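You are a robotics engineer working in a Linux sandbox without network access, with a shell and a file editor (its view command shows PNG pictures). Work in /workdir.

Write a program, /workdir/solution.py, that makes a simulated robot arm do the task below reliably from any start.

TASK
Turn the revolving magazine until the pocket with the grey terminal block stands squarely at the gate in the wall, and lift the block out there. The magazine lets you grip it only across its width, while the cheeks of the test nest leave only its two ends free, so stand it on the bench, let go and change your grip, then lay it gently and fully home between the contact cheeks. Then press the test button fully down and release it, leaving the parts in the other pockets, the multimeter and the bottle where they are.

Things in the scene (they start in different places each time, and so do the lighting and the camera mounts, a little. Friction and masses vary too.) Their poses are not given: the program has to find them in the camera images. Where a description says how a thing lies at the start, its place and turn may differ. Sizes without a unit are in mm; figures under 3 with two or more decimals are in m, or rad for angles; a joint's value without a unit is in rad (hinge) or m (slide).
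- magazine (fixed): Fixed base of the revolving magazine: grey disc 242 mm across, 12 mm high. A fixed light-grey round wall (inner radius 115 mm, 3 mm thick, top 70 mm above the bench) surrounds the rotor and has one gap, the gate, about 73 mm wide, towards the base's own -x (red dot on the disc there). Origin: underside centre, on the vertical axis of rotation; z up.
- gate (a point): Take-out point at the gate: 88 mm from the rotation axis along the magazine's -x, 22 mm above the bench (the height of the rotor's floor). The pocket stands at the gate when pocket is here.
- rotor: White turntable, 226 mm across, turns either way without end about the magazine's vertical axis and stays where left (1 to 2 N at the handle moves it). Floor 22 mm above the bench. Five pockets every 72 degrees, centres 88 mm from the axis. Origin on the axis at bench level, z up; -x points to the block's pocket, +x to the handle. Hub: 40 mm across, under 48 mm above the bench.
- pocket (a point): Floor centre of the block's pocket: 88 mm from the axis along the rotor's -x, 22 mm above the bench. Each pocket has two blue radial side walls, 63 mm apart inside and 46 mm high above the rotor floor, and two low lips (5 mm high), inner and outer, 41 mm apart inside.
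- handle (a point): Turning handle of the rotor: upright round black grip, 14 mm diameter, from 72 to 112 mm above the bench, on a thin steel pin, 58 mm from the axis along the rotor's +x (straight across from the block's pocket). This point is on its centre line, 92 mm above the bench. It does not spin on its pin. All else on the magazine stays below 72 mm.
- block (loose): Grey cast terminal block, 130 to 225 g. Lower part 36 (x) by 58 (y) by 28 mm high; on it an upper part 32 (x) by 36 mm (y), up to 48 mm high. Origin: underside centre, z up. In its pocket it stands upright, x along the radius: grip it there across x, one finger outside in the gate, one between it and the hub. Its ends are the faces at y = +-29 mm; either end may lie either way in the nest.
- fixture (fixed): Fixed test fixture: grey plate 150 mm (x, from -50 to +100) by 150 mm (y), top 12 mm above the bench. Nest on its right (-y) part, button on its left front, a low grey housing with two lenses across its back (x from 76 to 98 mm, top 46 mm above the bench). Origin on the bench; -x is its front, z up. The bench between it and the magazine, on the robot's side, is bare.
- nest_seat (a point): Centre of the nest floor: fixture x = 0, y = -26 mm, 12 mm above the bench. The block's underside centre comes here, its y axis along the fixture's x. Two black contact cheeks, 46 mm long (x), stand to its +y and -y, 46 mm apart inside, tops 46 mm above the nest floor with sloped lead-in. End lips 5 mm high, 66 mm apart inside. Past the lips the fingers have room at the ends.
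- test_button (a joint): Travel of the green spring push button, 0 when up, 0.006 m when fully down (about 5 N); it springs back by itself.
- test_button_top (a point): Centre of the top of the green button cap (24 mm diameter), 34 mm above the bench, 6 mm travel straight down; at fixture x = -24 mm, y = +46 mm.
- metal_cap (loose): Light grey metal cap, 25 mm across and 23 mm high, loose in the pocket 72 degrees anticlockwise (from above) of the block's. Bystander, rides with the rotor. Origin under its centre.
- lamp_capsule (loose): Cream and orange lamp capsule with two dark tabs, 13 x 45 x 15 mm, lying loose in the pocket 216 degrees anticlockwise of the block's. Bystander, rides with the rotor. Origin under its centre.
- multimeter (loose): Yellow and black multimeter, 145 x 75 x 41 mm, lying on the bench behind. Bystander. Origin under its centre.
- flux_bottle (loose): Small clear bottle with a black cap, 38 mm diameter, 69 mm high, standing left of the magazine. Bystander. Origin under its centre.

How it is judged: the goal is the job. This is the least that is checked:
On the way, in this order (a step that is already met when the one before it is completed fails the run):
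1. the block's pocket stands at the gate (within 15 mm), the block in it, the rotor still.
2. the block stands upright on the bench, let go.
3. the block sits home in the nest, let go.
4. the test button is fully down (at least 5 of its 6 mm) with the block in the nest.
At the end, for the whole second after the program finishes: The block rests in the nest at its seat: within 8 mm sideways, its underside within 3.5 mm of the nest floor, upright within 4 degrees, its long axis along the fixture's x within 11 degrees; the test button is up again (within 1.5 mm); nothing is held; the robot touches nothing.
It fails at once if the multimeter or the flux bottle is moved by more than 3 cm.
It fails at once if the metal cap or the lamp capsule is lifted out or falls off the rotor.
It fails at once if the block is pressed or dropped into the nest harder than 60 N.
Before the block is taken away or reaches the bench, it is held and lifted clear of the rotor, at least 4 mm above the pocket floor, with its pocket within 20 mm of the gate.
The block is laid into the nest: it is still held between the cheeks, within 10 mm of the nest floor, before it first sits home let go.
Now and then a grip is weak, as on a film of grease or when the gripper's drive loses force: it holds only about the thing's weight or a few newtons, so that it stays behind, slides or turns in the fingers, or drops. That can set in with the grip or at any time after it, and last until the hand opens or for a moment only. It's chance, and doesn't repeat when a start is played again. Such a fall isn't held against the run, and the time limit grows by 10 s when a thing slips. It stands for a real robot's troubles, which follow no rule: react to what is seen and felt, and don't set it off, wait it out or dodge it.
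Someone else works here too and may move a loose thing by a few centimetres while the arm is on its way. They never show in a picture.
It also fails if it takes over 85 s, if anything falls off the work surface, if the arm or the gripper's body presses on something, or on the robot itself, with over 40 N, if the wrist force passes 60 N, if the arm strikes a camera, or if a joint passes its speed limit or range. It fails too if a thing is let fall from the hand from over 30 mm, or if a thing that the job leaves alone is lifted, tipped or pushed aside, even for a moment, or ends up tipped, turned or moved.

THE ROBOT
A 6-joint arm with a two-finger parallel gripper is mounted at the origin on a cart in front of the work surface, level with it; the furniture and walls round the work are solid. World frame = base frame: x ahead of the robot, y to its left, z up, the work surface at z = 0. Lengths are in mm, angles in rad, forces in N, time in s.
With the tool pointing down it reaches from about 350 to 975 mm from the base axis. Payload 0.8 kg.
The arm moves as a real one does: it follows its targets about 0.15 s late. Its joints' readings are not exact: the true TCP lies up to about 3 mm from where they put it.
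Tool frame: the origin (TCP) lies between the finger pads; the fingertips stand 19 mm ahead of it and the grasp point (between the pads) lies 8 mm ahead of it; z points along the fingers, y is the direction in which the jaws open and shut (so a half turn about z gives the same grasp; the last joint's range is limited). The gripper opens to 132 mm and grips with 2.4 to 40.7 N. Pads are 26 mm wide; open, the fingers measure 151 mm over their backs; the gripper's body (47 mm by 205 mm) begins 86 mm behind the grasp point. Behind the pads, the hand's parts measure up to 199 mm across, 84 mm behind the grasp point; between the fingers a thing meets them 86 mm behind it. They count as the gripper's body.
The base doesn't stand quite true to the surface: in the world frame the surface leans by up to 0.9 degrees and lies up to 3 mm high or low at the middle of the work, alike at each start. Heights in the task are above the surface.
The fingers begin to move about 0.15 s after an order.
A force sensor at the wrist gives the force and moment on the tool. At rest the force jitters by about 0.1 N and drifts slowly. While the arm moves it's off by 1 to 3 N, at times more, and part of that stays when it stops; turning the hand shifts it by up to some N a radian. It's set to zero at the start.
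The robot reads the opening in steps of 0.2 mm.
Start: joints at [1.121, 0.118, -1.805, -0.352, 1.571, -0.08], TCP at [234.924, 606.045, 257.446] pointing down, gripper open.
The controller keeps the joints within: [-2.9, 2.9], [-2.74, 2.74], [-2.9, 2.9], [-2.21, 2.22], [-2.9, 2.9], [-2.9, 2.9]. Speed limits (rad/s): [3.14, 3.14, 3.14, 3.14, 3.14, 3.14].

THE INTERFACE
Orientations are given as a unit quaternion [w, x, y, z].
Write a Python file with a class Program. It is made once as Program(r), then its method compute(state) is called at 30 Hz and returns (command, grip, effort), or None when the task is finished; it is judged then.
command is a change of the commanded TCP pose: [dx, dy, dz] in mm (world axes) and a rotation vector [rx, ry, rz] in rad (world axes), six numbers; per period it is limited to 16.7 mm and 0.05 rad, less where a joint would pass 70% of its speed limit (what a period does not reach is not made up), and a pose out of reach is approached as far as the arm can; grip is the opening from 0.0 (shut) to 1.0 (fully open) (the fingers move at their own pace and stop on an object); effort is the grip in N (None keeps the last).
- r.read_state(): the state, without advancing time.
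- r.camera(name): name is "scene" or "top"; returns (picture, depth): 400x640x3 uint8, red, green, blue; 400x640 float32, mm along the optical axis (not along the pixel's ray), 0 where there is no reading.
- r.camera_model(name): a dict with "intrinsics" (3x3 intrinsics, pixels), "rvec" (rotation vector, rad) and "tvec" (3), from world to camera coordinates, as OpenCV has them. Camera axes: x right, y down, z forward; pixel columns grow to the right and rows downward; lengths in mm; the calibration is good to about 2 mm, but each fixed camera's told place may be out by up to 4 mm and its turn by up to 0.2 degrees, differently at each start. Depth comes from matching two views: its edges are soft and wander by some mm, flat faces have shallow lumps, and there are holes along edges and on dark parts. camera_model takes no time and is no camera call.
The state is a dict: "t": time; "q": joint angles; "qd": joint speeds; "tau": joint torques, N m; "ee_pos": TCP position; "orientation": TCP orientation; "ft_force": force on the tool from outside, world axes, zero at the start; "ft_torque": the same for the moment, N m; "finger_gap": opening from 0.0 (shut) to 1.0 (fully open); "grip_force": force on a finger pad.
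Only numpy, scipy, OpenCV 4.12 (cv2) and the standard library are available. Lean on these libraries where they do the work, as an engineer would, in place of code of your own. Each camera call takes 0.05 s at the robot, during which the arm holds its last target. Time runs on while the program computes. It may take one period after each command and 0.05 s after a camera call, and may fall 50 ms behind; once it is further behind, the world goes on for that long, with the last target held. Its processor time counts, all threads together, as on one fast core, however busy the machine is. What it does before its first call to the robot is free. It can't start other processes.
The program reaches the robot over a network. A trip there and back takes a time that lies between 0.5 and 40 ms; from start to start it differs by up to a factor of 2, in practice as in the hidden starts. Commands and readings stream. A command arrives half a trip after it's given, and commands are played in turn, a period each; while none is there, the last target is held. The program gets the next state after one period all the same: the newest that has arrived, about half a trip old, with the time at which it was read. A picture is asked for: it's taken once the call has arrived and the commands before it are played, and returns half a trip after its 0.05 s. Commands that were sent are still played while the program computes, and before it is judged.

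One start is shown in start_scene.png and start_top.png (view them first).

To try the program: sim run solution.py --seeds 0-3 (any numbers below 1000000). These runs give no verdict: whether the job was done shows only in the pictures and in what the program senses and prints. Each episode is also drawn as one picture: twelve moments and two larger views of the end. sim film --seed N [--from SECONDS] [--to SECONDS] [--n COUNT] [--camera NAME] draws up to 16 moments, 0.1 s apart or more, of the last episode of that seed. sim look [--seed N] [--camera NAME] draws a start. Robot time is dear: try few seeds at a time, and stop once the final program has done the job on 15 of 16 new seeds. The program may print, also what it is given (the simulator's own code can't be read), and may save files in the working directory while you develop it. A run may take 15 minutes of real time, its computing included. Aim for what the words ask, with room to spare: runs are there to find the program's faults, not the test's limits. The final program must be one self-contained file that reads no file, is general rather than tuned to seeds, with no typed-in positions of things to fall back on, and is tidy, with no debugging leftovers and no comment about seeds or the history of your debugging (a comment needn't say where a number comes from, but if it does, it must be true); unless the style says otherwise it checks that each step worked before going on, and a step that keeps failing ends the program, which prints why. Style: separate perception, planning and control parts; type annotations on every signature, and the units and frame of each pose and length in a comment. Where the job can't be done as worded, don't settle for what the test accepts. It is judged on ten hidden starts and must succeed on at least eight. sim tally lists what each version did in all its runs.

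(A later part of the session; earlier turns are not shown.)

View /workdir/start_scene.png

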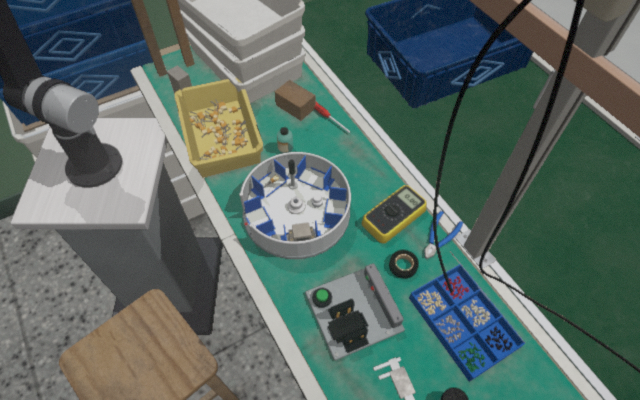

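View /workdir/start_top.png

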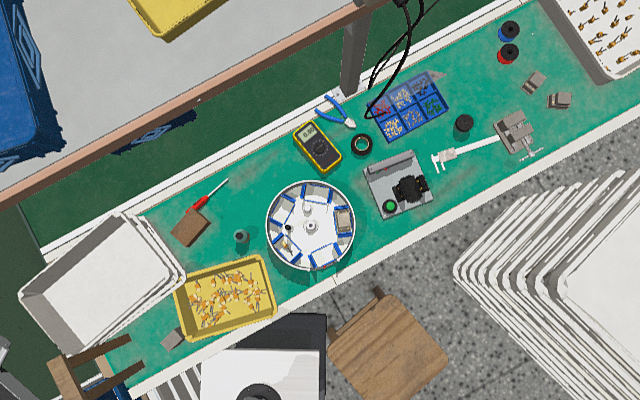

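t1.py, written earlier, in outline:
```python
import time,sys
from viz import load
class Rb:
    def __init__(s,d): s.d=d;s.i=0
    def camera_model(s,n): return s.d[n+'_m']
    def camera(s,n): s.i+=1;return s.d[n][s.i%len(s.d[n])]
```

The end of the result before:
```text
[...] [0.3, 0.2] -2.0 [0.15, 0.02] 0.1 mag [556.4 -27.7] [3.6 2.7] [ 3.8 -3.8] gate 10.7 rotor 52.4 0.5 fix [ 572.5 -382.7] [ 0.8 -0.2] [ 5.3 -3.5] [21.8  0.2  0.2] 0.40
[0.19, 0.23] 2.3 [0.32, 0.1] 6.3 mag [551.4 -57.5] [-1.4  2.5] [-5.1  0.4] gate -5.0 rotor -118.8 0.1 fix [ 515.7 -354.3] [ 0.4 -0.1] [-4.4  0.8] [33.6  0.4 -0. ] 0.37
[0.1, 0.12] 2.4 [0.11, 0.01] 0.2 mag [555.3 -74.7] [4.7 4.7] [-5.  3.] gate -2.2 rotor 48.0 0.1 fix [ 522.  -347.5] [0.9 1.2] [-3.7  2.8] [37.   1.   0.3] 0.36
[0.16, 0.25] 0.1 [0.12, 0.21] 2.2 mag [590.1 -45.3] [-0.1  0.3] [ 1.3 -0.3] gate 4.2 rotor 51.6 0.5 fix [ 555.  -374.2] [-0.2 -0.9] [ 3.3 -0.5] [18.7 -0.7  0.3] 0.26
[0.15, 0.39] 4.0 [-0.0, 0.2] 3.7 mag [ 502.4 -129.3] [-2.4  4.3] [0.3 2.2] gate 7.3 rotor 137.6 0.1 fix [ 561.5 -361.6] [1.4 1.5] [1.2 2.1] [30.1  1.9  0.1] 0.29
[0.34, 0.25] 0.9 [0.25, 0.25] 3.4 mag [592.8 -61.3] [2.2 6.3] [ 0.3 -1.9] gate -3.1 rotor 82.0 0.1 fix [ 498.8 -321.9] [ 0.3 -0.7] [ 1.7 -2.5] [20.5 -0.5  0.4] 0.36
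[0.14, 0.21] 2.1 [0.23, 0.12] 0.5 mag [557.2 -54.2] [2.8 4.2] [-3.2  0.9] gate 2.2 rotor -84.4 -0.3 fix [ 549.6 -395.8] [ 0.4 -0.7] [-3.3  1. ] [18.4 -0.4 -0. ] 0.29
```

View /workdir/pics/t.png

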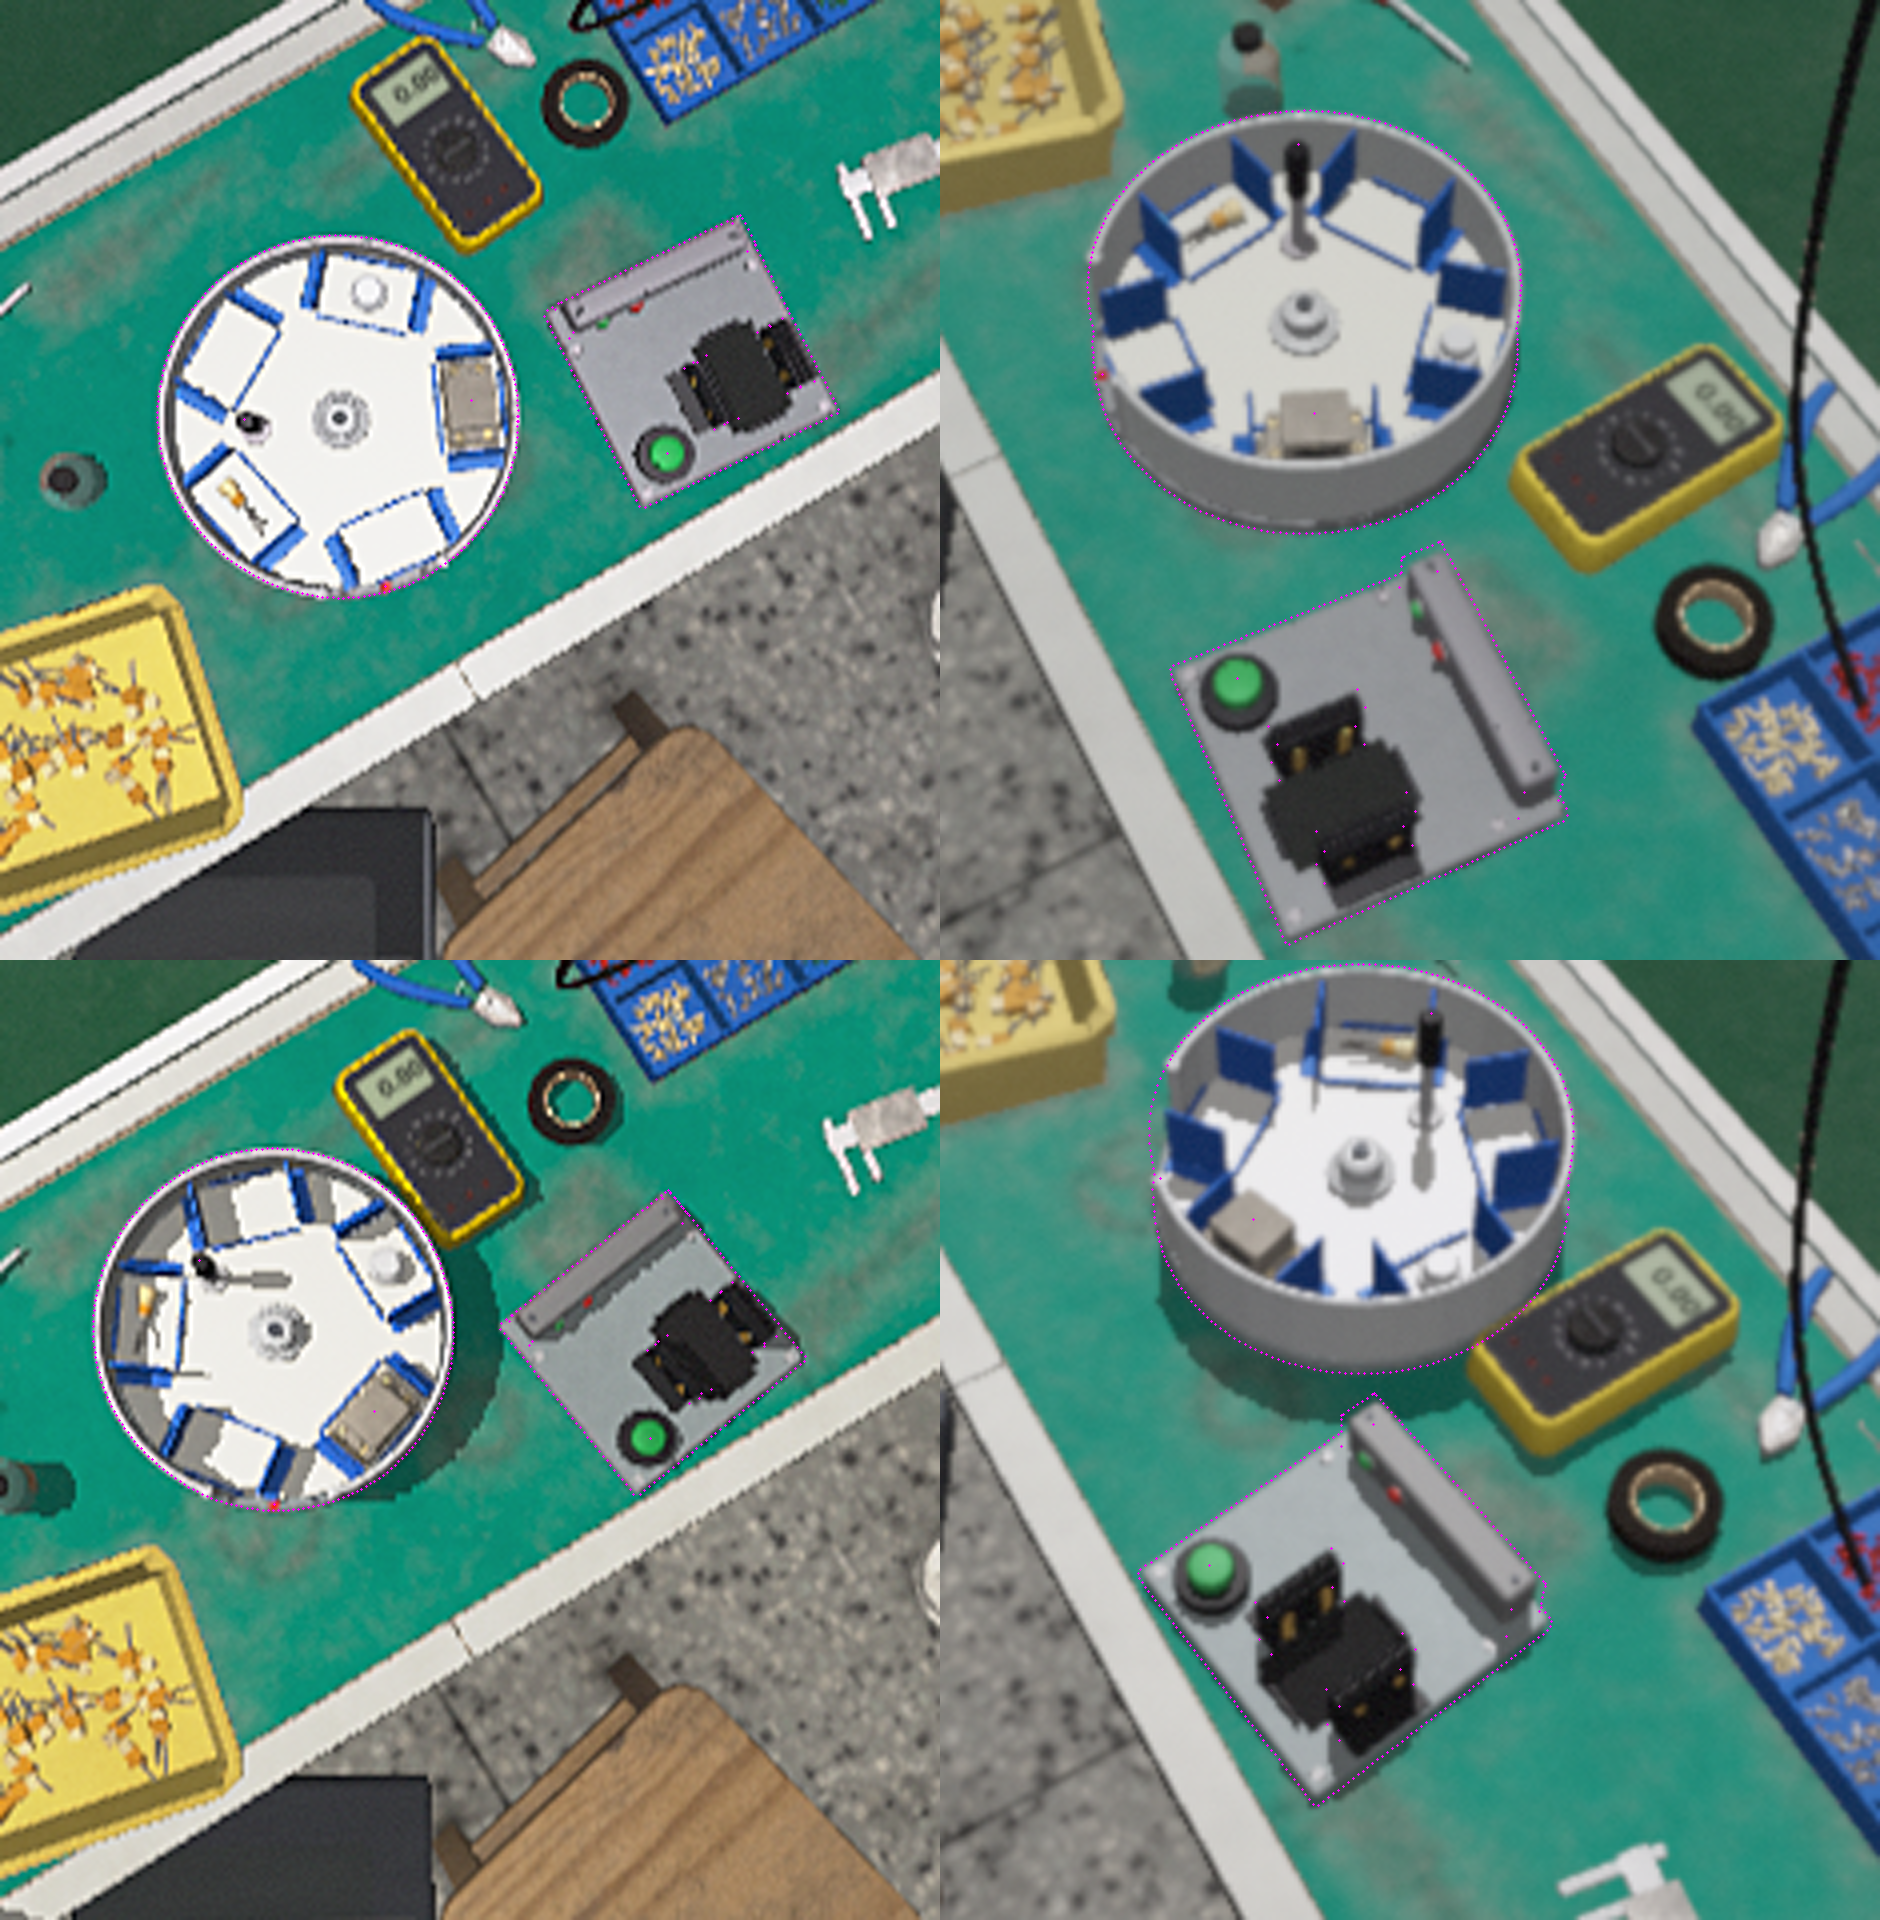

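```bash
cd /workdir; cat > t2.py <<'E'
from t1 import *
import pickle
log,pics,ms=pickle.load(open('data/ex1.pkl','rb'))
D=load();d=[x for x in D if np.allclose(x['top_m']['tvec'],ms['top']['tvec'])][0]
r=Rb(d);T,S=Camera(r,'top'),Camera(r,'scene');top,sc=T.take(3),S.take(3)
c=locate_rotor_roughly(top)
for v in (top,sc):
    s=fit_surface(v,c);v.camera.pose=s.inverse()@v.camera.pose
m=locate_magazine(top,Pose.flat(*c,0));ms_=locate_magazine(sc,m);f=locate_fixture(top,locate_fixture_roughly(top));fs=locate_fixture(sc,f)
S.pose=S.pose.moved((m.p-ms_.p+f.p-fs.p)/2)
ims=[]
for st,p in pics:
  tcp=Pose(st['ee_pos'],Rotation.from_quat(st['orientation'],scalar_first=True).as_matrix());row=[]
  print(np.degrees(tcp.tilt))
  for C in (T,S):
    im,dep=p[C.name];v=View(C,im.astype(np.float32),np.where(dep>0,dep,np.nan))
    L=tcp.inverse().apply(v.cloud(im[...,1]>120));k=(abs(L[:,0])<15)&(abs(L[:,1])>55)&(abs(L[:,1])<90)&(L[:,2]<-100)&(L[:,2]>-190)
    H=np.median(L[k,2]);H0=H
    H=-163
    lid=box((-20,20),(-99,99),(H,));cov=[tcp.apply(np.r_[ring(45,H),ring(45,H-130)])]
    q,sup=fit_outline(v,v.darkness(),tcp,[lid],FLAT,cov,(5,2,1.5))
    P,n=outline(C,q,[lid],cov);o,ri=find_edges(v.darkness(),C.project(q.apply(P)),n,1.5);e=abs(P[:,1])>98.9
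    print(C.name,H0,q.p-tcp.p,np.degrees(q.yaw-tcp.yaw),sup,np.median(o[e]),np.median(o[~e]))
    row.append(draw(v,[q.apply(P),q.apply(box((-23.5,23.5),(-102.5,102.5),(H,-78))),q.apply(np.concatenate(finger_solids(st['finger_gap']*132)))],240,150 if C is T else 60,150,150,6))
  ims.append(np.hstack(row))
cv2.imwrite('pics/t.png',np.vstack([ims[0],ims[2]]))
E
python3 t2.py
```

View /workdir/pics/t.png

```text
179.9920055407504
top -166.9480335723299 [ 3.7 -0.3  0. ] 0.03704213096828556 0.9431818181818182 -0.14120446959002037 -0.22842190020837572
scene -166.89622979211043 [3.1 2.2 0. ] 0.30603062150721755 1.0 0.004931774401144387 -0.2204475565099278
179.9861873817503
top -167.10609125056794 [ 3.6 -0.3  0. ] 0.022794014764831547 0.9545454545454546 -0.14510650447378023 -0.22910644693659987
scene -166.72067963239533 [3.2 2.3 0. ] 0.29166312942949457 1.0 0.007696649166003414 -0.22002437292285848
179.98588515856542
top -166.41425904496813 [ 3.7 -0.3  0. ] -0.05441288989757189 0.9651162790697675 -0.08064144318668925 -0.35112381526501546
scene -166.26446756596314 [3.5 2.6 0. ] 0.2619523458428599 0.9803921568627451 0.2217557318003341 -0.2310453066021424
```

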